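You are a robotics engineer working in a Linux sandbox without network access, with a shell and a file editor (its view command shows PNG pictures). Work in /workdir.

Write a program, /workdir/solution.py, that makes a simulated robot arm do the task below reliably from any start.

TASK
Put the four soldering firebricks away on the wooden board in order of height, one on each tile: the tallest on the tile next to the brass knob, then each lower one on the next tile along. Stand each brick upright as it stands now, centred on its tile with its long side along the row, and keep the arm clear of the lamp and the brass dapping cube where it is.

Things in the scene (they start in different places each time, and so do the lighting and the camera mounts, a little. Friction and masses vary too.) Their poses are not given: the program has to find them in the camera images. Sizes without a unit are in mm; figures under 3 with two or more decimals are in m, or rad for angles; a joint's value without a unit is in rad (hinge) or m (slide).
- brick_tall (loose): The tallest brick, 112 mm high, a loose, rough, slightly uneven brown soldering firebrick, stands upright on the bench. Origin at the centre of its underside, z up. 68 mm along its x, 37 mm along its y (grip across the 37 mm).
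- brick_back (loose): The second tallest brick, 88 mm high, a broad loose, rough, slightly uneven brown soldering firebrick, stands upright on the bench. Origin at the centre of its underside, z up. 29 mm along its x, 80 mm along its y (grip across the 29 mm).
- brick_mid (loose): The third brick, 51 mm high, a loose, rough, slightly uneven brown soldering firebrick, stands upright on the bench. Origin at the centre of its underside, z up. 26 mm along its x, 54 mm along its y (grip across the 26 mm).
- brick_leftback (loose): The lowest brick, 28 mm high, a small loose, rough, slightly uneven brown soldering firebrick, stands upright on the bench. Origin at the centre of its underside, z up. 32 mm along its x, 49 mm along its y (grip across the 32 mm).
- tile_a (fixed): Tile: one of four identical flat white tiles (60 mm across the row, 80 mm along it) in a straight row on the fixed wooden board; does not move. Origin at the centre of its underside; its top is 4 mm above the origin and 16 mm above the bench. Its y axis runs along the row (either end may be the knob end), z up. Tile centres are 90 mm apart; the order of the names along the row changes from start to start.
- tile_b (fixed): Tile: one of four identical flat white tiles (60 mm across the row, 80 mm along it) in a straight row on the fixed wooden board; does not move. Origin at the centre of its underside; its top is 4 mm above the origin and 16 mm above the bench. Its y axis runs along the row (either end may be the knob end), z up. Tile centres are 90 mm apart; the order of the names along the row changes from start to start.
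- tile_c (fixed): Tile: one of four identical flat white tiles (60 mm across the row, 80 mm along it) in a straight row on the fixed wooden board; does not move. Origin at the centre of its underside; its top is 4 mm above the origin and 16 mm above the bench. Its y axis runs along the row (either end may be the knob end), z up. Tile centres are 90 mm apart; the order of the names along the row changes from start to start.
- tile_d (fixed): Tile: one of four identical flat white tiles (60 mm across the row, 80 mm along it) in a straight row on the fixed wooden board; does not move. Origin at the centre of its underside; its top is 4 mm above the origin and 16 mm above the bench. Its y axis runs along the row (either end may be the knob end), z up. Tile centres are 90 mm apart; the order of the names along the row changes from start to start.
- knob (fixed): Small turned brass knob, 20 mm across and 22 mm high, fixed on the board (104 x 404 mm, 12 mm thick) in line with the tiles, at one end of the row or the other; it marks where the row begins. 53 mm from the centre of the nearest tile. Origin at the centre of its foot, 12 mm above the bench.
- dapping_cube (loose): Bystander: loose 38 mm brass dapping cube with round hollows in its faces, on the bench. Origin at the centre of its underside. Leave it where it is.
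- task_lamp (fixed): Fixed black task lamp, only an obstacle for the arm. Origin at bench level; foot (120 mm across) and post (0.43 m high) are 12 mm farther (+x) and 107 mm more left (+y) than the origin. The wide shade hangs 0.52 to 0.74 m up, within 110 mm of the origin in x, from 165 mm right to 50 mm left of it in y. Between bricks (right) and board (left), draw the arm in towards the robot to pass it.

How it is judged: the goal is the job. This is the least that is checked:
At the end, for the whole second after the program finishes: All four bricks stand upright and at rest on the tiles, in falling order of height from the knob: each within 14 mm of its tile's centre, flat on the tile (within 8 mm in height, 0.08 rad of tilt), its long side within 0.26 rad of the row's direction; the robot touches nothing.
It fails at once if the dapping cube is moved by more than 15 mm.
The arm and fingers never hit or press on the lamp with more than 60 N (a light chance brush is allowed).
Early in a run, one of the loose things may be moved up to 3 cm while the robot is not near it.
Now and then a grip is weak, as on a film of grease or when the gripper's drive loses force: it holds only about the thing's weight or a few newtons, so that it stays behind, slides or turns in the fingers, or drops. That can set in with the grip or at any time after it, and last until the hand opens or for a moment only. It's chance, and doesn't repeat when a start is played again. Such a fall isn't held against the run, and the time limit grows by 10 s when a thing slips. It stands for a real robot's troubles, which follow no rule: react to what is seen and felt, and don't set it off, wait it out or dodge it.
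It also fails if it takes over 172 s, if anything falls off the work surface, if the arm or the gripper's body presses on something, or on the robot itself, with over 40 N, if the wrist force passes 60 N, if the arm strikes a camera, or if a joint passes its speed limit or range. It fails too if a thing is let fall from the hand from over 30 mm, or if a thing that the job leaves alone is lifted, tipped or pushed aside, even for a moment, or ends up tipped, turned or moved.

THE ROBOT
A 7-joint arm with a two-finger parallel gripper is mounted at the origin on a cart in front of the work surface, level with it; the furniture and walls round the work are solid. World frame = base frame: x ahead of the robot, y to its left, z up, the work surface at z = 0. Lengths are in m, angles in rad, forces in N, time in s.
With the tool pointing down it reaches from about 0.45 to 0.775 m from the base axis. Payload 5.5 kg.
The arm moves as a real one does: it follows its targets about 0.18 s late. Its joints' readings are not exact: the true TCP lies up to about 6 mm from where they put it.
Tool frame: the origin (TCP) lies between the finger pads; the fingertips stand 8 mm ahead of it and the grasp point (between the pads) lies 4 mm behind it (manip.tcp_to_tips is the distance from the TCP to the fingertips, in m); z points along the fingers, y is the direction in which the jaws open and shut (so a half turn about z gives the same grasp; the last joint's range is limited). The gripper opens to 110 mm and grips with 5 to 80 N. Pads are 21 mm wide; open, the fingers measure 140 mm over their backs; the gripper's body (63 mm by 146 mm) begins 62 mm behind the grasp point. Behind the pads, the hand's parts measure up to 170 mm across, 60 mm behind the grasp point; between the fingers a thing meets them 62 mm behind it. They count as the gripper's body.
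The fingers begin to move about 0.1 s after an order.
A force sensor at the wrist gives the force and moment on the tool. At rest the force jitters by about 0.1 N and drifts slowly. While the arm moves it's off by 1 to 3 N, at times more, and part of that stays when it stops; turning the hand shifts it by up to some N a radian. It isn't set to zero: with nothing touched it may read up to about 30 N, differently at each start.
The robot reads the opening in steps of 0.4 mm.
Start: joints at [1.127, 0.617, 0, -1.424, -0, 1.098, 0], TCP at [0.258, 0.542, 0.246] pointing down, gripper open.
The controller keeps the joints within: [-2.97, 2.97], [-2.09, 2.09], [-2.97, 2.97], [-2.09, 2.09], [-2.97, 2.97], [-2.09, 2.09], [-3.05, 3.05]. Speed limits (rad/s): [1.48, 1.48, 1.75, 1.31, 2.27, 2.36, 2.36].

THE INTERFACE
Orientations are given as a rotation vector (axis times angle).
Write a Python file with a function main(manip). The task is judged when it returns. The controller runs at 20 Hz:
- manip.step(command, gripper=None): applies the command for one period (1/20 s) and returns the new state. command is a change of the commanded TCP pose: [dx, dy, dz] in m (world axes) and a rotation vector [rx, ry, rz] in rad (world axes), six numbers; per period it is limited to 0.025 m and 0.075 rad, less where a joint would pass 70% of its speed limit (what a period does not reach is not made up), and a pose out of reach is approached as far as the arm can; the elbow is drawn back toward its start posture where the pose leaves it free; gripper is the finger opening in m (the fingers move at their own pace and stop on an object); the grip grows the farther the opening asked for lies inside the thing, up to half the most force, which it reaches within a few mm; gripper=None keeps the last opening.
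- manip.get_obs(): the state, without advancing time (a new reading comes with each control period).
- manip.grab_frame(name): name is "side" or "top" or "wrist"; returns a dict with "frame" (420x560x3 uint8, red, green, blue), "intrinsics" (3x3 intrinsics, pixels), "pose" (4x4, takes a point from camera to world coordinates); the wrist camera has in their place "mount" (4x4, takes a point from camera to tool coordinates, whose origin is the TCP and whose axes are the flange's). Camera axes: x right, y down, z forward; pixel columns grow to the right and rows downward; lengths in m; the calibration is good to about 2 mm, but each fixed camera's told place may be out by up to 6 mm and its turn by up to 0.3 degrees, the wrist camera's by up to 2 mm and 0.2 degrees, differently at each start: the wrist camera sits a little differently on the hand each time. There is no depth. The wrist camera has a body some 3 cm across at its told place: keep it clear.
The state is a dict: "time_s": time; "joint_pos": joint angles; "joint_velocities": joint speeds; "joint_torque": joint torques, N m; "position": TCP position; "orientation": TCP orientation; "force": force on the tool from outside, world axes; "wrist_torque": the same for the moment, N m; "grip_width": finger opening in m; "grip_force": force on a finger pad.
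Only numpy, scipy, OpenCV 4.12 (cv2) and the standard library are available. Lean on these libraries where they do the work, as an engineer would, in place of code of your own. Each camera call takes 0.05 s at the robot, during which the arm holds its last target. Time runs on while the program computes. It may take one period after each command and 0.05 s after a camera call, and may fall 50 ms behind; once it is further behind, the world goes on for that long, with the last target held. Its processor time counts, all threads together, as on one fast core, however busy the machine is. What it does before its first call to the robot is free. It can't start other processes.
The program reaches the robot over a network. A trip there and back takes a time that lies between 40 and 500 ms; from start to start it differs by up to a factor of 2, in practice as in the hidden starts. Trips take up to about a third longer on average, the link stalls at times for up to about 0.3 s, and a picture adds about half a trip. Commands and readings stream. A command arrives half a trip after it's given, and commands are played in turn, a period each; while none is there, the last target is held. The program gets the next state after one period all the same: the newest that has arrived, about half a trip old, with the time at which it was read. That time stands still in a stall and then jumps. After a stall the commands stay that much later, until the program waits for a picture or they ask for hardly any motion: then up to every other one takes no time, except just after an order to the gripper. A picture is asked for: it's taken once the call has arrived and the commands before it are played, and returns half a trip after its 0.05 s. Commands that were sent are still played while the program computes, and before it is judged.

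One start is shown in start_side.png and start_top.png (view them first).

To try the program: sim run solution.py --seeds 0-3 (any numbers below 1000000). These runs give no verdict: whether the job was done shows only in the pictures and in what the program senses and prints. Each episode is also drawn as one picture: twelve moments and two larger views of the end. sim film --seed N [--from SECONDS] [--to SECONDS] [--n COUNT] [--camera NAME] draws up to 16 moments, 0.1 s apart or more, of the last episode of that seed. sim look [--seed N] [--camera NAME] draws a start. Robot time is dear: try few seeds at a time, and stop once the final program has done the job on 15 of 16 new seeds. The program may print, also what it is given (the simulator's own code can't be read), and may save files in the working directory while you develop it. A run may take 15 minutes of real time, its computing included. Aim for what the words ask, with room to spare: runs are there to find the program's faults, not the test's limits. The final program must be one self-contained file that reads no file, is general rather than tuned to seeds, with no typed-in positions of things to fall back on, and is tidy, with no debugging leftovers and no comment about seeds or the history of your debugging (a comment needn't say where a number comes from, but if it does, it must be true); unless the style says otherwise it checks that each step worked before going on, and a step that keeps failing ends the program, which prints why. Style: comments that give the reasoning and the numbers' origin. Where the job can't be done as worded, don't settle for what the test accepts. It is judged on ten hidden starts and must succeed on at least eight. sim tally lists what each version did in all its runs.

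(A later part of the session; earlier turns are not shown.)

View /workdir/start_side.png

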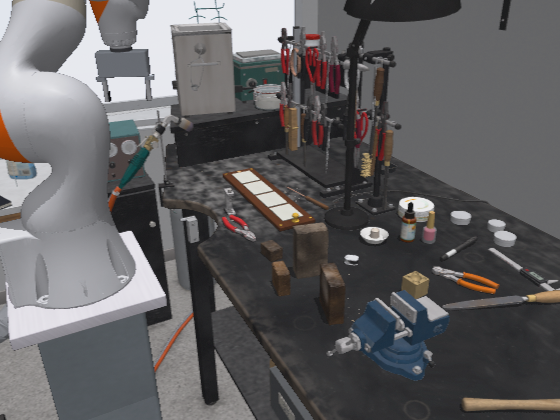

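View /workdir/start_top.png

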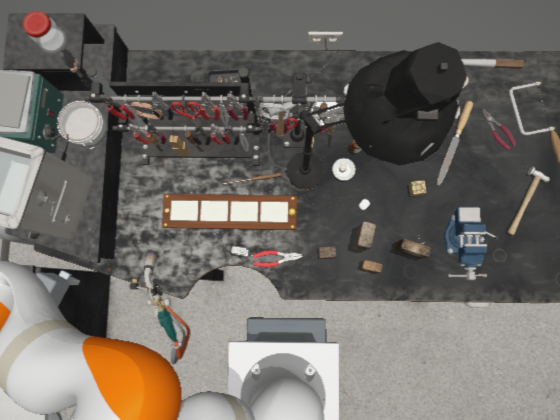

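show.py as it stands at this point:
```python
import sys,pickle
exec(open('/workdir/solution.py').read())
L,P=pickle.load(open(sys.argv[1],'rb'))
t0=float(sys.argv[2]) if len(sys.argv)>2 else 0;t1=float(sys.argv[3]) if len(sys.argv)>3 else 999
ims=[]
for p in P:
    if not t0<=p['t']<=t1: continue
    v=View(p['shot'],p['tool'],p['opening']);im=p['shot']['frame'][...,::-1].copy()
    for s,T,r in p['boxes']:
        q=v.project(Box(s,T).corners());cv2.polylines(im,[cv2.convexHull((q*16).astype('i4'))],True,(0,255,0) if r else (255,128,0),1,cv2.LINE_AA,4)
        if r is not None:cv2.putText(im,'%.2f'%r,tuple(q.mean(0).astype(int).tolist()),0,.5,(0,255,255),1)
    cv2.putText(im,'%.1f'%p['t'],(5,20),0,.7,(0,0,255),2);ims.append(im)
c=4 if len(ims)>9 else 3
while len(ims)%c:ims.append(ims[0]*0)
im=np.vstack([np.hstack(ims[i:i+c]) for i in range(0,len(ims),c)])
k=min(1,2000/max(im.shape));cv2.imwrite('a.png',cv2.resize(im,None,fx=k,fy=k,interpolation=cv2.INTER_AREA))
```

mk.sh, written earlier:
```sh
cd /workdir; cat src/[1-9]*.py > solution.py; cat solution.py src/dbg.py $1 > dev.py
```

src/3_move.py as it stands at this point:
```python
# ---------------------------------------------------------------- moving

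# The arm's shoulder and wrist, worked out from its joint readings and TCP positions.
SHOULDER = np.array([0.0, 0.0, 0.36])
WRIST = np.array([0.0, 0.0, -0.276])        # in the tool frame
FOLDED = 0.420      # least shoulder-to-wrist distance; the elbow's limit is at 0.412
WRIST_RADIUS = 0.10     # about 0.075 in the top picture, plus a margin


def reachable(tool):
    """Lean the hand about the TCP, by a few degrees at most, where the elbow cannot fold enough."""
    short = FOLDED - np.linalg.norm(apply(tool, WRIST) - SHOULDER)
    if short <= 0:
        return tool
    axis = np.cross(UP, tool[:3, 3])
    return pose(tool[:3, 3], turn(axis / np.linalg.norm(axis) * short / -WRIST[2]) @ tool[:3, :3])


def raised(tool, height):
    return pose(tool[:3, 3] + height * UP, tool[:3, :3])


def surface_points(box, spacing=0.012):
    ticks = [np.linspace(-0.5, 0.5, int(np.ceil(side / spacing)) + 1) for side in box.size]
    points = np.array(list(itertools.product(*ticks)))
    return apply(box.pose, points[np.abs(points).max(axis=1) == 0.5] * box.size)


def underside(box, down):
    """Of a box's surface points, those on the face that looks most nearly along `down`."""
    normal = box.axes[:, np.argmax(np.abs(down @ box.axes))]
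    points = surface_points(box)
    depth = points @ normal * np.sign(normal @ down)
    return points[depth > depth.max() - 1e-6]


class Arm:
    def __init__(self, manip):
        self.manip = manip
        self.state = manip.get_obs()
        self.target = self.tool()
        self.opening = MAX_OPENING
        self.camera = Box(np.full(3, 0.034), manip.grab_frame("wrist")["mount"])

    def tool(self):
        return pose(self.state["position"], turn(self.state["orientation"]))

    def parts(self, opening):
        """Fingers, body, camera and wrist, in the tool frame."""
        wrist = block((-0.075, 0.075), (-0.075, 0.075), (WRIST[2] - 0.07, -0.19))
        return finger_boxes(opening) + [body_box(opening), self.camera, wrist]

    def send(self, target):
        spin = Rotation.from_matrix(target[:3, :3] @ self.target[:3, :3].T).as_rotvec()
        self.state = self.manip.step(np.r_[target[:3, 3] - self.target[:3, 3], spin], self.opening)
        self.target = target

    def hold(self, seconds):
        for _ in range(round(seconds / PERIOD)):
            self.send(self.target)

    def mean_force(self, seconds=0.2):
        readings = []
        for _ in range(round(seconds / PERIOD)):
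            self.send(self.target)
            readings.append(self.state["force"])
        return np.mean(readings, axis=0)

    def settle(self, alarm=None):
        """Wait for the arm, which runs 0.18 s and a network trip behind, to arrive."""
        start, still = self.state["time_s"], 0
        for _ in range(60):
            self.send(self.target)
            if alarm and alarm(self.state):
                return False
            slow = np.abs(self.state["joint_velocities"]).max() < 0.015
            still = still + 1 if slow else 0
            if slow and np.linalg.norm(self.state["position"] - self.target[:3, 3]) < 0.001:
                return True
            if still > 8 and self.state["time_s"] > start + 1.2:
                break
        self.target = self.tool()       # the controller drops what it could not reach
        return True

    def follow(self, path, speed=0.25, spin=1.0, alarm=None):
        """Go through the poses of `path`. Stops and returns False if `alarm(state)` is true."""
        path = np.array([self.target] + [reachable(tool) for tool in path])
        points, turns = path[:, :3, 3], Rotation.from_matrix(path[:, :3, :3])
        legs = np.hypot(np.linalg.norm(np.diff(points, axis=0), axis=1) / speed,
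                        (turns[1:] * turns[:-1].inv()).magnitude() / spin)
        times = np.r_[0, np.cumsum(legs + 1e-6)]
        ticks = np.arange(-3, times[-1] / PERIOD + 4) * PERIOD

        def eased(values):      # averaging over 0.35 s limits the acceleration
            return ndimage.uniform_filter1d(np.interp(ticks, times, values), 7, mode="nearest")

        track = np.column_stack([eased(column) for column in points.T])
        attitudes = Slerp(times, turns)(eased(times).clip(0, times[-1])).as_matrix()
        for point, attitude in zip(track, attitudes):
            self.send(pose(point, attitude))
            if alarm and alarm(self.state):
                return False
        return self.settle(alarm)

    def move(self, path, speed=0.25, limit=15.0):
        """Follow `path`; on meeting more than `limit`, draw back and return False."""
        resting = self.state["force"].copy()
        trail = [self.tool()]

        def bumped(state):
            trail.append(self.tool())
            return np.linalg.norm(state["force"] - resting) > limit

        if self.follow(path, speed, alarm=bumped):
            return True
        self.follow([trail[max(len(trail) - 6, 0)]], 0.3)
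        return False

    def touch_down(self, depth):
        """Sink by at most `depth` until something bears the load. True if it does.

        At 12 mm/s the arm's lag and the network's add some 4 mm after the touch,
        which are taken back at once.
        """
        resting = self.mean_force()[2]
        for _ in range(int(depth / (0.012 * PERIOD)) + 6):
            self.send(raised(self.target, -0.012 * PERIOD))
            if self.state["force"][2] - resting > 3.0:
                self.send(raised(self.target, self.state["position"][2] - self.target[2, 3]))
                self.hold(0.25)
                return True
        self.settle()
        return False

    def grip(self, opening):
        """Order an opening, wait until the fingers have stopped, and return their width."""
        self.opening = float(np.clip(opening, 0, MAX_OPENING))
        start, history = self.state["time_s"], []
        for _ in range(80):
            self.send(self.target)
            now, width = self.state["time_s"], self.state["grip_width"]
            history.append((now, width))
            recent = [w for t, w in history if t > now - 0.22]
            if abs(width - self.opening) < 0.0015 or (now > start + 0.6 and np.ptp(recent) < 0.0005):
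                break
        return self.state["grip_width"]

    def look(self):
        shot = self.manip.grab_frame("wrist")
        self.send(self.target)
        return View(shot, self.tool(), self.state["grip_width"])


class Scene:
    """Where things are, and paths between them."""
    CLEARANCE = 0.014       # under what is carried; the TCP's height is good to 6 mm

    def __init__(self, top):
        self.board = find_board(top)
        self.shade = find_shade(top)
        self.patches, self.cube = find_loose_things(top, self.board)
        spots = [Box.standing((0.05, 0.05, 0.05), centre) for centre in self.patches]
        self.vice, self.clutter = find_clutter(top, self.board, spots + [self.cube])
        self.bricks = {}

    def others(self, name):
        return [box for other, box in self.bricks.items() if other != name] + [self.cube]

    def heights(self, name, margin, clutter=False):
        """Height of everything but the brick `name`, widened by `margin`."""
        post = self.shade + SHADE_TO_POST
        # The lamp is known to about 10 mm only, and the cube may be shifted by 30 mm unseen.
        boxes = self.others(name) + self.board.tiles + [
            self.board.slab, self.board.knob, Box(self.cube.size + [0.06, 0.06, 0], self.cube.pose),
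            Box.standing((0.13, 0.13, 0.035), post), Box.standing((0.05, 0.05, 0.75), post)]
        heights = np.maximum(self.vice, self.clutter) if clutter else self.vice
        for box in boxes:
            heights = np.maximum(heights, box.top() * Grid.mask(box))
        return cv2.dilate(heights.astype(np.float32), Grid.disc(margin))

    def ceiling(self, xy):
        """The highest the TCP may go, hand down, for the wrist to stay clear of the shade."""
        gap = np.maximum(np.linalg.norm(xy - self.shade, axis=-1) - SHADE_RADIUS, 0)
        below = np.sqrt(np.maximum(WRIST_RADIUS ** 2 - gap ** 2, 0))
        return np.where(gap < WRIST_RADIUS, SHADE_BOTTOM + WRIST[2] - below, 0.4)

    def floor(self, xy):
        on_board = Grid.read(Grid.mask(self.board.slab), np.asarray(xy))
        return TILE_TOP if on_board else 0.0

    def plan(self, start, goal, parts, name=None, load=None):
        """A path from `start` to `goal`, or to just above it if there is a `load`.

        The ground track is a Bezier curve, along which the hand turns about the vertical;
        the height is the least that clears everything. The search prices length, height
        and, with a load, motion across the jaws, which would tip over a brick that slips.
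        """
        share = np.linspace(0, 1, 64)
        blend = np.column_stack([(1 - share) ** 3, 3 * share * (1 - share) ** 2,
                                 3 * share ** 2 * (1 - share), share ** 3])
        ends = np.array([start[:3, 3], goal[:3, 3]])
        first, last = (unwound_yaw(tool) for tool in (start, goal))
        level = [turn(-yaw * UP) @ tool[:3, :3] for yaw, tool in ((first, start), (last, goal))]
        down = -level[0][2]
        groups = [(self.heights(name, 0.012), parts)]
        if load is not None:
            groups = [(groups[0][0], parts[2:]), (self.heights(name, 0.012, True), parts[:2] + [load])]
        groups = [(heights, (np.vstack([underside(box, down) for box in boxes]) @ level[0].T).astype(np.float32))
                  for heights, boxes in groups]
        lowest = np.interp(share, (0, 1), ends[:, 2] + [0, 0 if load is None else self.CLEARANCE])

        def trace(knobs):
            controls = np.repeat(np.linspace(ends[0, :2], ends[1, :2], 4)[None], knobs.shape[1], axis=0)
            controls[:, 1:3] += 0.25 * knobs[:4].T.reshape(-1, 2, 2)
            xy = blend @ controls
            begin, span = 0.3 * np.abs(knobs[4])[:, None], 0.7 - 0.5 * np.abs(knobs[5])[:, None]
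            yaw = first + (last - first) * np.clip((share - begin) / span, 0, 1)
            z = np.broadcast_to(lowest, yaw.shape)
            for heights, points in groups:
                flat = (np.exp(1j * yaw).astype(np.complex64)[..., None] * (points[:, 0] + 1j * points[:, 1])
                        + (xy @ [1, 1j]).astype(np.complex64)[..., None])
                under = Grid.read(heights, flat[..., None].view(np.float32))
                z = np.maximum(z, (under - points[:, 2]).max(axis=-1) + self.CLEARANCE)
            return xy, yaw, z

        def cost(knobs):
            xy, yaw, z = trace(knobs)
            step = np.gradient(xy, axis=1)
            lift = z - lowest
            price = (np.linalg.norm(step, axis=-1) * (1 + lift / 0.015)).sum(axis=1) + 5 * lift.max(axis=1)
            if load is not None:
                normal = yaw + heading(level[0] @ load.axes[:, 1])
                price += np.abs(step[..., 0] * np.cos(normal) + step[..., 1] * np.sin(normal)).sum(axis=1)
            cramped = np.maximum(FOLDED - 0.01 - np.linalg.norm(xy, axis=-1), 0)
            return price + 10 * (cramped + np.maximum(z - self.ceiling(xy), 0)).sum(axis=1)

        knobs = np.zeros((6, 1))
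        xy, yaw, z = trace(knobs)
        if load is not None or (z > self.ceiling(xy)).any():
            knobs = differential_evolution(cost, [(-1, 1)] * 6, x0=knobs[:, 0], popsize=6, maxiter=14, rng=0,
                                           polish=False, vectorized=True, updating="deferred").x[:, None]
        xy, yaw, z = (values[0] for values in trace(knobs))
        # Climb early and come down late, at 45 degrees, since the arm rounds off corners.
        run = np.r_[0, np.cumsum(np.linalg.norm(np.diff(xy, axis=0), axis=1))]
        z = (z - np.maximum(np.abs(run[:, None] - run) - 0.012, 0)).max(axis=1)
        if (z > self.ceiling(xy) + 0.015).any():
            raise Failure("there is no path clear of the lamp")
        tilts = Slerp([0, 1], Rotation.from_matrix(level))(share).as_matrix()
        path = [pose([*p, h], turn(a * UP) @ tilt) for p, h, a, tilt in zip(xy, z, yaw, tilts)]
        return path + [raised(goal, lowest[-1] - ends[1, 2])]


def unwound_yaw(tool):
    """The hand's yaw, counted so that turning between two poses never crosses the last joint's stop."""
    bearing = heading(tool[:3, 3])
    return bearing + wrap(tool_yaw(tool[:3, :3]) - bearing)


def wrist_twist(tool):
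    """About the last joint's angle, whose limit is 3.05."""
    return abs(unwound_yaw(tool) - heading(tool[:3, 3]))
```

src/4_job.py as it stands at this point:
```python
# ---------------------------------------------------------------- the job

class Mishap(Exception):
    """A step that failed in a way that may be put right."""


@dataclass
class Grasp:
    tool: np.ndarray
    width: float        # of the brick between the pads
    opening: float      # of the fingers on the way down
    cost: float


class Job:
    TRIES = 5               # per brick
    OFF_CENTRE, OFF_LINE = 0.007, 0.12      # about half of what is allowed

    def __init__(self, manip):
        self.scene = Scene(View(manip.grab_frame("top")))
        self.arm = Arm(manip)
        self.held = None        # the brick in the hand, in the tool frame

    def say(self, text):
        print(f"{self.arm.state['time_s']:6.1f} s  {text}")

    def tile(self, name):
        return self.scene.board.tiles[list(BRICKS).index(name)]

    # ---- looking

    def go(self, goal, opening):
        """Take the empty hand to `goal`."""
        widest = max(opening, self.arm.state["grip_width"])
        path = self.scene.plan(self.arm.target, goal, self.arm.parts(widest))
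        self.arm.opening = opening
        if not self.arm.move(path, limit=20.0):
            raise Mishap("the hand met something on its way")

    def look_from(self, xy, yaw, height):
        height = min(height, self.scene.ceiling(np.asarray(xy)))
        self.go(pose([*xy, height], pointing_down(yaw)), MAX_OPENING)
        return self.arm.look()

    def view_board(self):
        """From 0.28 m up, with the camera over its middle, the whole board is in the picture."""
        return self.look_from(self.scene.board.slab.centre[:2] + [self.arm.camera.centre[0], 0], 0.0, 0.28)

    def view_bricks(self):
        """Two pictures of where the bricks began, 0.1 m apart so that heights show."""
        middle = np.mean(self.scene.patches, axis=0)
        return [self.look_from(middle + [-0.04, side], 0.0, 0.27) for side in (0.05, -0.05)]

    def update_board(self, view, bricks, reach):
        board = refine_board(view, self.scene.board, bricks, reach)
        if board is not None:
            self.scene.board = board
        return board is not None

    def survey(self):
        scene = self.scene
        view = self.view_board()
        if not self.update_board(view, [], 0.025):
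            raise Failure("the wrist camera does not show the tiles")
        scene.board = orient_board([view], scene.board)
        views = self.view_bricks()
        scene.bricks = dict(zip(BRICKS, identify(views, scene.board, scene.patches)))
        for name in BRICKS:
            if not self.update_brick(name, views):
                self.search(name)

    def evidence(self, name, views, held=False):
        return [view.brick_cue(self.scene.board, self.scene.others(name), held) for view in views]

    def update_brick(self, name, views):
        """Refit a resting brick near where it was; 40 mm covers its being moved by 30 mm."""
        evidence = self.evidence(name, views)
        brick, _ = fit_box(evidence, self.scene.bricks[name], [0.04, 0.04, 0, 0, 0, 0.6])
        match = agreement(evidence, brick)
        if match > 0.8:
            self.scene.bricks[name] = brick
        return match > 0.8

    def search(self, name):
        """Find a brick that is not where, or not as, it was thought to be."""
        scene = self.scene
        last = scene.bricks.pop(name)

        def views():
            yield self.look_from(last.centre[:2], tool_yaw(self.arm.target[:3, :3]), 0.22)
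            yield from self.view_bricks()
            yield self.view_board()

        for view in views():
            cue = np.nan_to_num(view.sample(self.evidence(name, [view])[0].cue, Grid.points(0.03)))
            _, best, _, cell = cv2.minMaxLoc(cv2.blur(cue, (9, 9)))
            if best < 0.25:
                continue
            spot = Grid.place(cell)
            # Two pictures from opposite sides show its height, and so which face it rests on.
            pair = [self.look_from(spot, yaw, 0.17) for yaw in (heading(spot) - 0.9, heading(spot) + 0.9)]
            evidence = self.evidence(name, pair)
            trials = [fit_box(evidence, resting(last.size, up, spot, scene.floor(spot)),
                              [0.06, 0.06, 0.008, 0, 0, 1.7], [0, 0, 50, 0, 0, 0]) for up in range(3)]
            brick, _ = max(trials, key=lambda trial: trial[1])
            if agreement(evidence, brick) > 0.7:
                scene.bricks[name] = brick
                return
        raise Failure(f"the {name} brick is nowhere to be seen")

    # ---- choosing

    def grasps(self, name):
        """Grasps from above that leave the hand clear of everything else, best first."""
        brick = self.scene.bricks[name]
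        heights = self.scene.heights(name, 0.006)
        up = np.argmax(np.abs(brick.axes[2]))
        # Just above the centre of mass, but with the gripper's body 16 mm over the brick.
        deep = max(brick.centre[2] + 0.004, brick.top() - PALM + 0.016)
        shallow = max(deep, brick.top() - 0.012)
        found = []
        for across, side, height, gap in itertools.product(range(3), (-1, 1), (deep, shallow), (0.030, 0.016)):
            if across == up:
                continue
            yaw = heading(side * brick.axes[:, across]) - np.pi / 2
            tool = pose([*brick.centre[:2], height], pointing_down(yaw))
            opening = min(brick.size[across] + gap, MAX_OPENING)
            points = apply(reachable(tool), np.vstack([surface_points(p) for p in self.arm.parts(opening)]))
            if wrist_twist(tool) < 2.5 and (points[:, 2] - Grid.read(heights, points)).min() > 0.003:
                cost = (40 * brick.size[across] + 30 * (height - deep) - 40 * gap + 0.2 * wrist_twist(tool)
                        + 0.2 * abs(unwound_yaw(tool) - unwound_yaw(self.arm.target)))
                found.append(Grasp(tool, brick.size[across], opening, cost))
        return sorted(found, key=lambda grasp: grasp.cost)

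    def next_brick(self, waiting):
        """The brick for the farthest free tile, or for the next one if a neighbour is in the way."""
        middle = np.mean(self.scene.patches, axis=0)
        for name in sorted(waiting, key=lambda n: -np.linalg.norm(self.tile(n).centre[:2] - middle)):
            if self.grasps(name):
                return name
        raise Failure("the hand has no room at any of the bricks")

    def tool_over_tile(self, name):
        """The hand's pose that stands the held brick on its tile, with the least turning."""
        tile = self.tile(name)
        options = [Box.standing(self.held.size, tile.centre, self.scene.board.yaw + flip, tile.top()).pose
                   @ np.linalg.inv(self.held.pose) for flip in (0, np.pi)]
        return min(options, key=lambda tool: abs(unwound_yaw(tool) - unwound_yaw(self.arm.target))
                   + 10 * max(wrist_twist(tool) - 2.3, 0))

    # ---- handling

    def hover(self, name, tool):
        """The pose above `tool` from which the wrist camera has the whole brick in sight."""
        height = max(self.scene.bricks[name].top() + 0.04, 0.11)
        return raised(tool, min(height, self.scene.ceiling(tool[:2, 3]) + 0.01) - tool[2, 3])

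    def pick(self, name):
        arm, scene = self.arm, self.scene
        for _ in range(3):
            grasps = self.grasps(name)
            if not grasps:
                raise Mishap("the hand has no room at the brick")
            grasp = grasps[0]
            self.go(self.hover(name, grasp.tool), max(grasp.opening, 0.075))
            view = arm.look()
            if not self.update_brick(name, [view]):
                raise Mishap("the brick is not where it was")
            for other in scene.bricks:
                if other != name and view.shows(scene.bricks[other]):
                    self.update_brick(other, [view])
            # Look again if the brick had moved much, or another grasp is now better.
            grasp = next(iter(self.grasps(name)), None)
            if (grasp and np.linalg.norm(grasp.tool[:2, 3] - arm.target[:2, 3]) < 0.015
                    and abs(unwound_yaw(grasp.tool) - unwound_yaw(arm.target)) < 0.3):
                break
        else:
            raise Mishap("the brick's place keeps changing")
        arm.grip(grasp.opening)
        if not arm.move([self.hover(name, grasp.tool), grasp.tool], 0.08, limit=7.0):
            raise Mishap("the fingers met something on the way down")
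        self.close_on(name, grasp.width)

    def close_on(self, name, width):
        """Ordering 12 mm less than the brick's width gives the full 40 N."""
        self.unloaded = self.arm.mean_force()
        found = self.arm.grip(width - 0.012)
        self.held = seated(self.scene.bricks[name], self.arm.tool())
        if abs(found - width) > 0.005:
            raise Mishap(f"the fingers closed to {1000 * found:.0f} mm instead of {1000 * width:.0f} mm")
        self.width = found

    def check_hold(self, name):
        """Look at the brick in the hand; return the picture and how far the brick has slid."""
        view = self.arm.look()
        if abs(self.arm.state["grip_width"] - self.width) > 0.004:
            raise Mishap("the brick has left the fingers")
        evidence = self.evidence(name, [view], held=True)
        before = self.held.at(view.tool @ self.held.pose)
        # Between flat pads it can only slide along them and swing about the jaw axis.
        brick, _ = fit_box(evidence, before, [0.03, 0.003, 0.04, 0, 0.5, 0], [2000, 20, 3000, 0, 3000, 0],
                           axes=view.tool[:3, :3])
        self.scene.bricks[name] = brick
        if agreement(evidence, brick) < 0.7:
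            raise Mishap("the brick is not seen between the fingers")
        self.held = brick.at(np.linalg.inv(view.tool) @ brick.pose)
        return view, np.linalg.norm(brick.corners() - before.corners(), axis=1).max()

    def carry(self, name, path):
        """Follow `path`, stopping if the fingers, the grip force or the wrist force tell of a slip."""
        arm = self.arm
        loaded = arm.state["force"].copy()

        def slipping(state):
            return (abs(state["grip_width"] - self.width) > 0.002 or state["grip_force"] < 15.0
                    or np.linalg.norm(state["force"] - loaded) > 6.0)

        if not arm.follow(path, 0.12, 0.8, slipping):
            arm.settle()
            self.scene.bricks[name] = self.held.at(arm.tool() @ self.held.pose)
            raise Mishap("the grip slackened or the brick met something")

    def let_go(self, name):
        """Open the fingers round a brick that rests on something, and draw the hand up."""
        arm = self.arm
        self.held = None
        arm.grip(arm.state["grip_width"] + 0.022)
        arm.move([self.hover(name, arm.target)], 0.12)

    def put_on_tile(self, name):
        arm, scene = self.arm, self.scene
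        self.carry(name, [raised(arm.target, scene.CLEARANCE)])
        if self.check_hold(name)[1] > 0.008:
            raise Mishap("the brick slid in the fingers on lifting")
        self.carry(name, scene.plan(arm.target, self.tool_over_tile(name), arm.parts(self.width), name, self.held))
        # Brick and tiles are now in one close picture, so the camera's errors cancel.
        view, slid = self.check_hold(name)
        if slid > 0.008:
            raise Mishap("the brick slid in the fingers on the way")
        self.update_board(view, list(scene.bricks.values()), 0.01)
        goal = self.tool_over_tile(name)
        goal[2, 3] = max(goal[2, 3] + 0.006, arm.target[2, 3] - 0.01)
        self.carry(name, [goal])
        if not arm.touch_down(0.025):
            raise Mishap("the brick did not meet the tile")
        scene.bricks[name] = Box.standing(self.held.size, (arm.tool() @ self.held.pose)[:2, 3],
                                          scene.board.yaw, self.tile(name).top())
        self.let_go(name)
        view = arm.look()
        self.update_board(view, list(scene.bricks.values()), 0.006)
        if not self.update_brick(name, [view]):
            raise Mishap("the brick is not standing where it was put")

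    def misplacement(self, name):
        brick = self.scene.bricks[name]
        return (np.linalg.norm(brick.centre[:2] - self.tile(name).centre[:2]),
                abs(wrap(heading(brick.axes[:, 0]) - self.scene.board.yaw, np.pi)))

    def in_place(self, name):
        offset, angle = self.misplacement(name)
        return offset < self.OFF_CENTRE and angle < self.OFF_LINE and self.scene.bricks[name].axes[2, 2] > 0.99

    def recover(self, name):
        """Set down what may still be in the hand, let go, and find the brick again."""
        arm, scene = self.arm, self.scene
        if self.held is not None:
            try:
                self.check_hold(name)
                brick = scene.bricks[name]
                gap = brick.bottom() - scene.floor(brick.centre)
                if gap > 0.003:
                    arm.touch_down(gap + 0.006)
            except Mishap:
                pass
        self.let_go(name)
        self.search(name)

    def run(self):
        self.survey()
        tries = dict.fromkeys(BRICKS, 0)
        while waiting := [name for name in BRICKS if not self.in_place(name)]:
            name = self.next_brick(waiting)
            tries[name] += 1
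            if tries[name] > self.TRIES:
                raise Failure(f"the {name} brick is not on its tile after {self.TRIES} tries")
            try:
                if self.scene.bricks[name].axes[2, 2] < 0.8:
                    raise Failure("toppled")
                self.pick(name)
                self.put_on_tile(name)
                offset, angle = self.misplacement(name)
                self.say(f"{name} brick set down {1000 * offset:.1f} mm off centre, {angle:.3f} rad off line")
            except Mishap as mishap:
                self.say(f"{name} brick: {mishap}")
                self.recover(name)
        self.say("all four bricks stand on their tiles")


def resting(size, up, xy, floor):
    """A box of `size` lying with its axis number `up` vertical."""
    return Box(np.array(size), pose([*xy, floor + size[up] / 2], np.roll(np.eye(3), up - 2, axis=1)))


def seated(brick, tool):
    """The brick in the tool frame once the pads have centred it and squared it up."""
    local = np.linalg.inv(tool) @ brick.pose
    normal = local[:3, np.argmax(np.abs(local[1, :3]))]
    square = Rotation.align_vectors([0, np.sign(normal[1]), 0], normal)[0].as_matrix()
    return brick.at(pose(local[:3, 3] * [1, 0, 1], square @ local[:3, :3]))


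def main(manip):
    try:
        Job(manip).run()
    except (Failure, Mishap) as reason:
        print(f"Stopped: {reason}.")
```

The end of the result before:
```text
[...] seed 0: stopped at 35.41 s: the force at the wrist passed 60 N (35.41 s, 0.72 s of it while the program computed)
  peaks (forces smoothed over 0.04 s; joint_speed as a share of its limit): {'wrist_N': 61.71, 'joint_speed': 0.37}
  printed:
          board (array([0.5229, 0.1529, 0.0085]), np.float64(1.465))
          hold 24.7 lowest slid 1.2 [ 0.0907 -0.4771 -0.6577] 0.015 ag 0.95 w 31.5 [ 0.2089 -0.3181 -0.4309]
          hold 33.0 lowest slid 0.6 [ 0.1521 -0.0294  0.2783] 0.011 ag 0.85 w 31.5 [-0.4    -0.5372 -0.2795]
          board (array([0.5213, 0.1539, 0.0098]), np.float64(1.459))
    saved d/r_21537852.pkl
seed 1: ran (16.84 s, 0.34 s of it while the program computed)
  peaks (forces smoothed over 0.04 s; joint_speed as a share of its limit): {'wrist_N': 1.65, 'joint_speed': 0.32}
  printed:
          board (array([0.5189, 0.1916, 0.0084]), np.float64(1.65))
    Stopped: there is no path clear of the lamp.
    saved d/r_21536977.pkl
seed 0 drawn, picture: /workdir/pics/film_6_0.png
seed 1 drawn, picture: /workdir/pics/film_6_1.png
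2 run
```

```bash
cd /workdir; python3 show.py d/r_21537852.pkl; python3 -c "
import pickle,numpy as np
np.set_printoptions(precision=4,suppress=True)
L,P=pickle.load(open('d/r_21537852.pkl','rb'))
for o in L[-38:]:print('%.2f'%o['time_s'],o['position'],o['force'].round(1),round(o['grip_force'],1),o['cmd'][2].round(4))
for o in L[::10]:print('%.2f'%o['time_s'],o['position'],o['force'].round(1),round(o['grip_force'],1),o['grip_width'],o['g'])
"
```

View /workdir/a.png

```text
33.52 [0.5374 0.2874 0.0472] [ 2.3  4.6 -9.3] 39.9 -0.0001
33.57 [0.5373 0.2875 0.0463] [ 3.   4.2 -9.4] 39.9 0.0
33.62 [0.5372 0.2876 0.0455] [ 3.3  4.9 -9.8] 39.9 0.0
33.67 [0.537  0.2877 0.0447] [ 3.1  4.4 -9.3] 39.9 0.0
33.72 [0.537  0.2877 0.0442] [ 2.9  4.7 -9.7] 39.9 0.0
33.77 [0.5369 0.2878 0.0439] [ 3.2  4.6 -9.6] 39.9 0.0
33.82 [0.5369 0.2878 0.0437] [ 3.2  4.6 -9.2] 39.9 0.0
33.85 [0.5369 0.2878 0.0436] [ 3.1  4.3 -9.2] 39.9 0.0
33.91 [0.5369 0.2878 0.0435] [ 2.9  4.3 -9.1] 39.9 0.0
33.97 [0.5369 0.2878 0.0435] [ 2.7  4.4 -9.1] 39.9 0.0
34.01 [0.5369 0.2878 0.0435] [ 2.8  4.3 -9.1] 39.9 0.0
34.07 [0.5369 0.2878 0.0435] [ 2.7  4.4 -9.3] 39.9 -0.0006
34.12 [0.5369 0.2878 0.0434] [ 2.8  4.4 -9.2] 39.9 -0.0006
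34.16 [0.5369 0.2878 0.0434] [ 2.8  4.4 -9. ] 39.9 -0.0006
34.22 [0.5369 0.2878 0.0433] [ 2.6  4.3 -9.2] 39.9 -0.0006
34.25 [0.5369 0.2878 0.0431] [ 2.7  4.1 -9. ] 39.9 -0.0006
34.32 [0.5369 0.2878 0.0426] [ 2.9  4.3 -9.6] 39.9 -0.0006
34.35 [0.5369 0.2878 0.0423] [ 3.3  4.3 -9.2] 39.9 -0.0006
34.39 [0.5369 0.2878 0.0419] [ 2.8  4.1 -9.5] 39.9 -0.0006
34.39 [0.5369 0.2878 0.0419] [ 2.8  4.1 -9.5] 39.9 -0.0006
34.39 [0.5369 0.2878 0.0419] [ 2.8  4.1 -9.5] 39.9 -0.0006
34.57 [0.5369 0.2878 0.04  ] [ 2.4  4.5 -8.9] 39.9 -0.0006
34.60 [0.5369 0.2878 0.0398] [ 2.8  4.3 -9.1] 39.9 -0.0006
34.66 [0.5369 0.2878 0.0395] [ 2.8  4.8 -8.7] 39.9 -0.0006
34.71 [0.5369 0.2878 0.0393] [ 2.8  4.6 -8.6] 39.9 -0.0006
34.76 [0.5369 0.2878 0.0389] [ 3.2  4.6 -8.7] 39.9 -0.0006
34.82 [0.5369 0.2879 0.0383] [ 2.9  4.8 -8.8] 39.9 -0.0006
34.85 [0.5369 0.2878 0.038 ] [ 2.9  4.9 -9. ] 39.9 -0.0006
34.91 [0.5369 0.2878 0.0374] [ 2.6  4.7 -9.2] 39.9 -0.0006
34.97 [0.5369 0.2878 0.0367] [ 3.   4.1 -9.6] 39.9 -0.0006
35.02 [0.5369 0.2878 0.0361] [  3.    4.6 -10. ] 39.9 -0.0006
35.06 [0.5369 0.2878 0.0356] [ 3.   4.5 -9.7] 39.9 -0.0006
35.12 [0.5369 0.2878 0.0349] [ 3.2  4.2 -9.5] 39.9 -0.0006
35.17 [0.5369 0.2878 0.0345] [-2.8 -0.3 13.2] 40.0 -0.0006
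35.22 [0.5369 0.2877 0.0343] [-8.  -4.  28.6] 40.0 0.0049
35.27 [0.5371 0.2877 0.0339] [-7.  -4.7 28.6] 40.0 0.0
35.32 [0.5371 0.2877 0.0334] [-5.9 -3.3 27.9] 40.0 0.0
35.37 [0.5372 0.2877 0.0331] [-9.3 -5.1 39.4] 40.0 0.0
0.33 [0.2576 0.5419 0.2455] [ 2.9  5.5 -9.1] 0.0 0.110668 0.11
0.84 [0.2671 0.5221 0.2476] [ 2.9  4.5 -8.9] 0.0 0.10991 0.11
1.33 [0.3015 0.45   0.2542] [ 1.4  5.9 -9.7] 0.0 0.10991 0.11
1.84 [0.3413 0.366  0.2616] [ 3.4  5.4 -9.6] 0.0 0.10991 0.11
2.33 [0.3804 0.2836 0.2688] [ 3.5  7.4 -9.1] 0.0 0.10991 0.11
2.84 [0.4298 0.1796 0.2778] [ 3.5  3.8 -8.9] 0.0 0.10991 0.11
3.34 [0.4431 0.1501 0.28  ] [ 3.2  5.  -9.2] 0.0 0.10991 0.11
3.84 [0.4432 0.1498 0.28  ] [ 2.9  5.2 -9.2] 0.0 0.10991 0.11
4.34 [0.4432 0.1498 0.28  ] [ 2.9  5.3 -9.1] 0.0 0.10991 0.11
4.84 [0.4432 0.1498 0.28  ] [ 2.9  5.3 -9.1] 0.0 0.10991 0.11
5.34 [0.4432 0.1498 0.28  ] [ 2.9  5.2 -9.1] 0.0 0.10991 0.11
5.84 [0.4432 0.1498 0.28  ] [ 3.   5.2 -9.1] 0.0 0.10991 0.11
6.53 [0.4411 0.1369 0.2798] [ 2.7  5.6 -9.3] 0.0 0.10991 0.11
7.03 [0.4236 0.0302 0.277 ] [ 3.3  4.4 -8.8] 0.0 0.10991 0.11
7.53 [ 0.4024 -0.0945  0.2733] [ 3.6  6.2 -9.4] 0.0 0.10991 0.11
8.03 [ 0.385  -0.1927  0.2703] [ 3.   3.4 -9.6] 0.0 0.10991 0.11
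8.53 [ 0.3834 -0.2002  0.27  ] [ 3.1  5.2 -8.9] 0.0 0.10991 0.11
9.03 [ 0.3834 -0.2002  0.27  ] [ 3.1  5.1 -8.8] 0.0 0.10991 0.11
9.53 [ 0.3834 -0.2002  0.27  ] [ 3.1  5.  -8.9] 0.0 0.10991 0.11
10.03 [ 0.3834 -0.2002  0.27  ] [ 3.1  5.  -8.9] 0.0 0.10991 0.11
10.73 [ 0.3835 -0.2088  0.27  ] [ 3.7  6.1 -8.9] 0.0 0.10991 0.11
11.23 [ 0.3837 -0.2912  0.2701] [ 2.7  4.4 -8.9] 0.0 0.10991 0.11
11.72 [ 0.3834 -0.3002  0.27  ] [ 3.3  5.4 -9.1] 0.0 0.10991 0.11
12.23 [ 0.3834 -0.3002  0.27  ] [ 3.4  5.5 -9.3] 0.0 0.10991 0.11
12.72 [ 0.3834 -0.3002  0.27  ] [ 3.4  5.5 -9.2] 0.0 0.10991 0.11
13.22 [ 0.3834 -0.3002  0.27  ] [ 3.4  5.3 -9.2] 0.0 0.10991 0.11
13.72 [ 0.3834 -0.3002  0.27  ] [ 3.2  5.4 -9.2] 0.0 0.10991 0.11
14.78 [ 0.3834 -0.3003  0.27  ] [ 3.3  5.4 -9.1] 0.0 0.10991 0.075
15.29 [ 0.3871 -0.3048  0.2696] [ 3.1  5.8 -9.5] 0.0 0.075042 0.075
15.78 [ 0.401 -0.322  0.254] [ 4.   5.7 -9.2] 0.0 0.075042 0.075
16.29 [ 0.4163 -0.341   0.2297] [ 3.5  3.6 -8.6] 0.0 0.075042 0.075
16.79 [ 0.4367 -0.3661  0.1639] [ 3.5  4.4 -9. ] 0.0 0.075042 0.075
17.29 [ 0.4378 -0.3677  0.1109] [ 2.9  4.3 -9.5] 0.0 0.075042 0.075
17.77 [ 0.4378 -0.3677  0.11  ] [ 2.9  4.1 -9.4] 0.0 0.075042 0.075
18.28 [ 0.4378 -0.3677  0.11  ] [ 2.9  4.1 -9.4] 0.0 0.075042 0.075
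18.77 [ 0.4378 -0.3677  0.11  ] [ 2.8  4.  -9.4] 0.0 0.075042 0.075
19.29 [ 0.4378 -0.3677  0.11  ] [ 2.8  3.9 -9.5] 0.0 0.075042 0.075
19.79 [ 0.4378 -0.3677  0.11  ] [ 2.9  4.1 -9.4] 0.0 0.075042 0.075
20.51 [ 0.4378 -0.3677  0.11  ] [ 2.9  4.1 -9.3] 0.0 0.062535 0.062
20.99 [ 0.4389 -0.3667  0.1033] [ 2.8  3.9 -8.2] 0.0 0.062156 0.062
21.49 [ 0.4395 -0.3662  0.0664] [ 2.3  4.6 -9.5] 0.0 0.062156 0.062
22.01 [ 0.4394 -0.3661  0.0268] [ 3.1  5.3 -9.1] 0.0 0.062156 0.062
22.51 [ 0.4394 -0.3661  0.0181] [ 3.1  4.9 -9. ] 0.0 0.062156 0.062
23.01 [ 0.4394 -0.3661  0.018 ] [ 3.3  5.1 -8. ] 19.6 0.031457 0.02
23.51 [ 0.4394 -0.3661  0.018 ] [ 3.1  4.8 -8.9] 39.9 0.031457 0.02
24.01 [ 0.4395 -0.3661  0.0297] [ 2.8  4.7 -9.4] 39.9 0.031457 0.02
25.08 [ 0.4394 -0.3661  0.032 ] [ 3.1  4.6 -9.7] 39.9 0.031457 0.02
25.59 [ 0.4504 -0.3672  0.0513] [  3.3   3.8 -10. ] 39.9 0.031457 0.02
26.09 [ 0.4918 -0.3619  0.0694] [ 2.3  3.6 -9.1] 39.9 0.031457 0.02
26.58 [ 0.5253 -0.3336  0.0697] [ 3.2  3.4 -9.2] 39.9 0.031457 0.02
26.92 [ 0.5396 -0.3005  0.0697] [  2.9   5.1 -10. ] 39.9 0.031457 0.02
27.59 [ 0.5488 -0.2336  0.0573] [ 2.5  5.5 -9.2] 39.9 0.031457 0.02
28.07 [ 0.5493 -0.1781  0.0518] [ 2.9  4.4 -8.2] 39.9 0.031457 0.02
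28.42 [ 0.5478 -0.1402  0.0428] [ 1.4  3.9 -8.8] 39.9 0.031457 0.02
29.08 [ 0.5439 -0.0707  0.0584] [ 2.9  4.4 -8.9] 39.9 0.031457 0.02
29.58 [ 0.5403 -0.0136  0.0674] [ 1.7  5.1 -9.4] 39.9 0.031457 0.02
30.09 [0.5371 0.0414 0.0516] [ 2.5  3.9 -9.4] 39.9 0.031457 0.02
30.59 [0.5348 0.1008 0.0502] [ 3.7  3.9 -9.6] 39.9 0.031457 0.02
31.09 [0.5337 0.1608 0.0502] [ 2.8  4.1 -8.9] 39.9 0.031457 0.02
31.59 [0.5345 0.2208 0.0502] [ 2.2  3.9 -9.4] 39.9 0.031457 0.02
32.08 [0.5371 0.2761 0.0501] [ 2.8  5.3 -9.1] 39.9 0.031457 0.02
33.00 [0.5377 0.287  0.0498] [ 2.7  4.3 -9.3] 39.9 0.031457 0.02
33.57 [0.5373 0.2875 0.0463] [ 3.   4.2 -9.4] 39.9 0.031457 0.02
34.07 [0.5369 0.2878 0.0435] [ 2.7  4.4 -9.3] 39.9 0.031457 0.02
34.57 [0.5369 0.2878 0.04  ] [ 2.4  4.5 -8.9] 39.9 0.031457 0.02
35.06 [0.5369 0.2878 0.0356] [ 3.   4.5 -9.7] 39.9 0.031457 0.02
```

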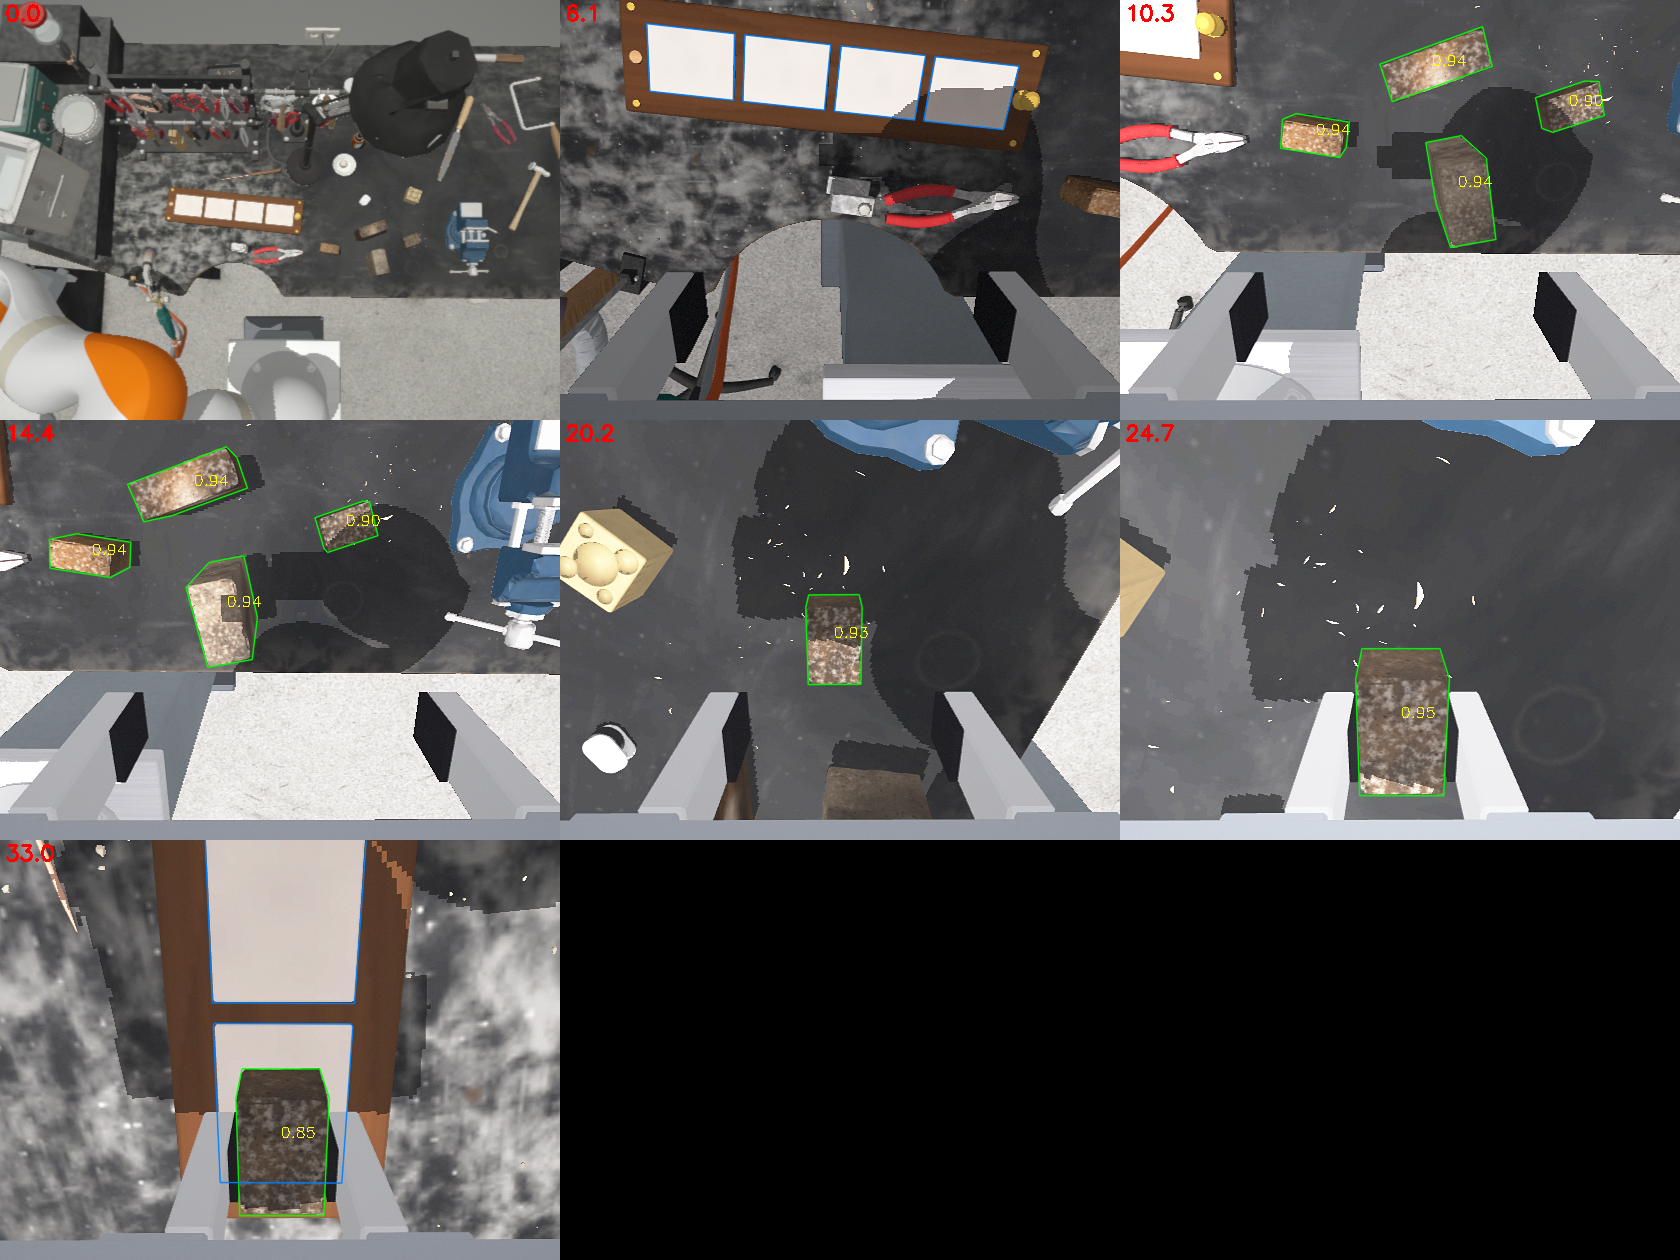

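```bash
cd /workdir; python3 - <<'E'
s=open('src/3_move.py').read()
a=s.index('    def settle');b=s.index('    def follow')
s=s[:a]+'''    def settle(self, alarm=None):
        """Wait for the arm, which runs 0.18 s and a network trip behind, to arrive."""
        deadline = self.state["time_s"] + 1.8
        while self.state["time_s"] < deadline:
            self.send(self.target)
            if alarm and alarm(self.state):
                return False
            error = np.linalg.inv(self.target) @ self.tool()
            if np.linalg.norm(error[:3, 3]) < 0.0006 and Rotation.from_matrix(error[:3, :3]).magnitude() < 0.003:
                return True
        self.target = self.tool()       # the controller drops what it could not reach
        return True

'''+s[b:]
a=s.index('    def touch_down');b=s.index('    def grip')
s=s[:a]+'''    def touch_down(self, depth):
        """Sink by at most `depth` until something bears the load. True if it does.

        The arm is stiff (40 N per mm or more was measured) and its lag adds over a
        millimetre even at 4 mm/s, so this relies on a light grip that lets the brick slide.
        """
        resting = self.mean_force()[2]
        lowest = self.target[2, 3] - depth
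        while self.target[2, 3] > lowest - 0.001:
            self.send(raised(self.target, -0.004 * PERIOD))
            if self.state["force"][2] - resting > 2.5:
                self.send(raised(self.target, self.state["position"][2] - self.target[2, 3]))
                return True
        return False

'''+s[b:]
s=s.replace("if abs(width - self.opening) < 0.0015 or (","if (abs(width - self.opening) < 0.0006 and now > start + 0.3) or (")
s=s.replace("return np.where(gap < WRIST_RADIUS, SHADE_BOTTOM + WRIST[2] - below, 0.4)","return SHADE_BOTTOM + WRIST[2] - below + 3 * np.maximum(gap - WRIST_RADIUS, 0)")
s=s.replace("z = np.broadcast_to(lowest, yaw.shape)","z = np.zeros(yaw.shape)")
s=s.replace("lift = z - lowest","lift = np.maximum(z - lowest, 0)")
s=s.replace('''        tilts = Slerp''','''        z = np.maximum(z, np.minimum(lowest, self.ceiling(xy)))
        tilts = Slerp''')
open('src/3_move.py','w').write(s)
s=open('src/4_job.py').read()
a=s.index('    def close_on');b=s.index('    def check_hold')
s=s[:a]+'''    def close_on(self, name, width):
        arm = self.arm
        self.unloaded = arm.mean_force()
        self.width = arm.grip(width - 0.002)
        self.held = seated(self.scene.bricks[name], arm.tool())
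        for _ in range(5):
            error = arm.state["grip_force"] - self.GRIP
            print('      grip', arm.opening, arm.state["grip_width"], arm.state["grip_force"])
            if abs(error) < 3.0:
                break
            self.width = arm.grip(max(arm.opening + error * self.GIVE, width - 0.007))
        else:
            raise Mishap("the grip does not come to its force")
        if abs(self.width - width) > 0.004:
            raise Mishap(f"the fingers closed to {1000 * self.width:.0f} mm instead of {1000 * width:.0f} mm")

'''+s[b:]
s=s.replace('''    TRIES = 5 ''','''    GRIP = 14.0
    GIVE = 0.0001
    TRIES = 5 ''')
s=s.replace('state["grip_force"] < 15.0','state["grip_force"] < 0.5 * self.GRIP')
s=s.replace("yaw + flip, tile.top())","yaw + flip, TILE_TOP)").replace("scene.board.yaw, self.tile(name).top())","scene.board.yaw, TILE_TOP)")
s=s.replace("goal[2, 3] = max(goal[2, 3] + 0.006, arm.target[2, 3] - 0.01)","goal[2, 3] += 0.005").replace("touch_down(0.025)","touch_down(0.014)")
open('src/4_job.py','w').write(s)
E
cat >> src/dbg.py <<'E'
_td=Arm.touch_down
def _t(self,d):
    z=self.target[2,3];r=_td(self,d);print('      touch',r,'after %.1f mm'%((z-self.target[2,3])*1e3));return r
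Arm.touch_down=_t
E
sh mk.sh; sim run dev.py --seeds 0-1
```

```text
seed 0: ran (90.51 s, 1.26 s of it while the program computed)
  peaks (forces smoothed over 0.04 s; joint_speed as a share of its limit): {'wrist_N': 1.84, 'joint_speed': 0.39}
  printed:
          board (array([0.5229, 0.153 , 0.0084]), np.float64(1.464))
          grip 0.03 0.031457 39.992791414260864
          grip 0.03259927914142609 0.032594 0.0
          grip 0.03119927914142609 0.031457 18.84867936372757
          grip 0.03168414707779885 0.031836 2.3693842068314552
          grip 0.03052108549848199 0.031457 39.99330818653107
      15.5 s  lowest brick: the grip does not come to its force
          hold 15.7 lowest slid 1.3 [-0.027  -0.5929 -0.8987] 0.009 ag 0.95 w 33.0 [ 0.1306 -0.1798  0.0113]
          grip 0.03 0.031457 39.847726821899414
          grip 0.03258477268218994 0.032215 0.0
          grip 0.031184772682189943 0.031836 20.775844752788544
          grip 0.031862357157468796 0.031836 20.775679349899292
          grip 0.032539925092458725 0.032215 0.0
      32.7 s  lowest brick: the grip does not come to its force
          hold 33.2 lowest slid 3.4 [ 1.181  -0.431   3.0495] 0.004 ag 0.96 w 31.8 [0.0786 0.2158 0.1849]
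          grip 0.03 0.031457 39.97012674808502
          grip 0.0325970126748085 0.032215 0.0
          grip 0.031197012674808504 0.031457 18.76078337430954
          grip 0.03167309101223946 0.031836 5.693029537796974
          grip 0.030842393966019156 0.031457 31.282076239585876
      48.8 s  lowest brick: the grip does not come to its force
          hold 49.2 lowest slid 2.3 [ 0.2083 -0.6184  1.8435] 0.013 ag 0.95 w 32.2 [-0.1044  0.0058  0.2584]
          grip 0.03 0.031457 39.85442519187927
          grip 0.03258544251918793 0.032215 5.2404040573605926e-06
          grip 0.031185443043228334 0.031836 20.627405047416687
          grip 0.031848183547970005 0.031836 4.564134478569031
          grip 0.030904596995826907 0.031457 29.756417870521545
      64.4 s  lowest brick: the grip does not come to its force
          hold 64.7 lowest slid 3.4 [ 1.1737 -0.4192  3.0485] 0.005 ag 0.96 w 32.2 [-0.0055  0.0241  0.208 ]
          grip 0.03 0.031457 39.88233268260956
          grip 0.032588233268260956 0.032594 0.0
          grip 0.031188233268260958 0.031836 20.14273703098297
          grip 0.03180250697135926 0.031836 20.13771951198578
          grip 0.032416278922557835 0.031836 2.3808708786964417
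      80.5 s  lowest brick: the grip does not come to its force
          hold 80.9 lowest slid 3.3 [ 1.1689 -0.4682  3.0169] 0.002 ag 0.96 w 31.8 [ 0.1898 -0.0333  0.3233]
    Stopped: the lowest brick is not on its tile after 5 tries.
    saved d/r_21551135.pkl
seed 1: ran (128.93 s, 1.9 s of it while the program computed)
  peaks (forces smoothed over 0.04 s; joint_speed as a share of its limit): {'wrist_N': 28.26, 'joint_speed': 0.4}
  printed:
          board (array([0.5188, 0.1917, 0.0082]), np.float64(1.65))
          grip 0.034999999999999996 0.036384 39.982134103775024
          grip 0.0375982134103775 0.037521 0.0
          grip 0.0361982134103775 0.036384 6.3520219177007675
          grip 0.03543341560214758 0.036384 39.996755719184875
          grip 0.038033091174066065 0.037521 0.0
      14.9 s  tall brick: the grip does not come to its force
          hold 15.1 tall slid 3.4 [0.9802 1.5991 1.473 ] -0.019 ag 0.90 w 36.8 [-0.2064 -0.5957  0.4277]
          grip 0.034999999999999996 0.036384 39.98632550239563
          grip 0.03759863255023956 0.037521 0.0
          grip 0.036198632550239564 0.036384 13.784178346395493
          hold 30.7 tall slid 2.9 [-0.0213  1.6269  1.3921] -0.021 ag 0.87 w 36.4 [ 0.266   0.4425 -2.6888]
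          hold 37.9 tall slid 4.4 [ 1.0593  0.0143 -1.2755] -0.044 ag 0.93 w 36.4 [ 0.3755  0.2087 -2.3458]
          board None
          touch True after 3.1 mm
          board None
      43.0 s  tall brick set down 1.2 mm off centre, 0.016 rad off line
          grip 0.027000000000000003 0.029183 39.94516968727112
          grip 0.029594516968727114 0.029561999999999998 0.0433588691521436
          grip 0.028198852855642328 0.029183 39.94961142539978
          grip 0.030793813998182307 0.030699 0.0
          grip 0.02939381399818231 0.029561999999999998 0.0
      52.3 s  second brick: the grip does not come to its force
          hold 52.6 second slid 1.7 [-0.1238  1.4872 -0.0417] -0.012 ag 0.98 w 29.2 [-0.5943 -0.3283  0.6493]
          grip 0.027000000000000003 0.029183 39.87081706523895
          grip 0.0295870817065239 0.029561999999999998 0.2180584380403161
          grip 0.02820888755032793 0.029183 39.595178961753845
          grip 0.030768405446503316 0.030699 0.0
          grip 0.029368405446503317 0.029561999999999998 0.79561997205019
      72.0 s  second brick: the grip does not come to its force
          hold 72.3 second slid 6.8 [1.1552 1.444  5.9079] -0.012 ag 0.92 w 29.2 [-1.0147 -0.2394  0.9502]
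          grip 0.027000000000000003 0.029183 39.90220606327057
          grip 0.02959022060632706 0.029561999999999998 0.7588302623480558
          grip 0.028266103632561865 0.029183 37.44412958621979
          grip 0.030610516591183842 0.03032 0.1555330166593194
          grip 0.029226069892849774 0.029561999999999998 0.7602953910827637
      88.3 s  second brick: the grip does not come to its force
          hold 88.6 second slid 4.8 [-0.4975  1.4745  3.8514] -0.014 ag 0.92 w 29.2 [-1.2718  0.0275  1.1228]
          grip 0.027000000000000003 0.029183 17.175190150737762
          grip 0.02731751901507378 0.029183 15.342262387275696
          hold 103.9 second slid 15.6 [ 1.1268  1.436  14.117 ] -0.029 ag 0.91 w 29.2 [-0.3952  0.1464 -1.6005]
     103.9 s  second brick: the brick slid in the fingers on lifting
          hold 104.2 second slid 4.8 [ 0.1345 -0.0107  4.5793] 0.005 ag 0.93 w 29.2 [-0.3979  0.1807 -1.582 ]
          grip 0.027000000000000003 0.029183 39.85775649547577
          grip 0.02958577564954758 0.029561999999999998 0.2035802649334073
          grip 0.028206133676040922 0.029183 39.725884795188904
          grip 0.030778722155559813 0.03032 0.15185069292783737
          grip 0.029393907224852595 0.029561999999999998 0.5671301856637001
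     119.6 s  second brick: the grip does not come to its force
          hold 120.0 second slid 7.1 [1.323  1.4044 5.9873] -0.017 ag 0.92 w 29.2 [-1.3141  0.1835  1.1781]
    Stopped: the second brick is not on its tile after 5 tries.
    saved d/r_21554975.pkl
seed 0 drawn, picture: /workdir/pics/film_8_0.png
seed 1 drawn, picture: /workdir/pics/film_8_1.png
2 run
```

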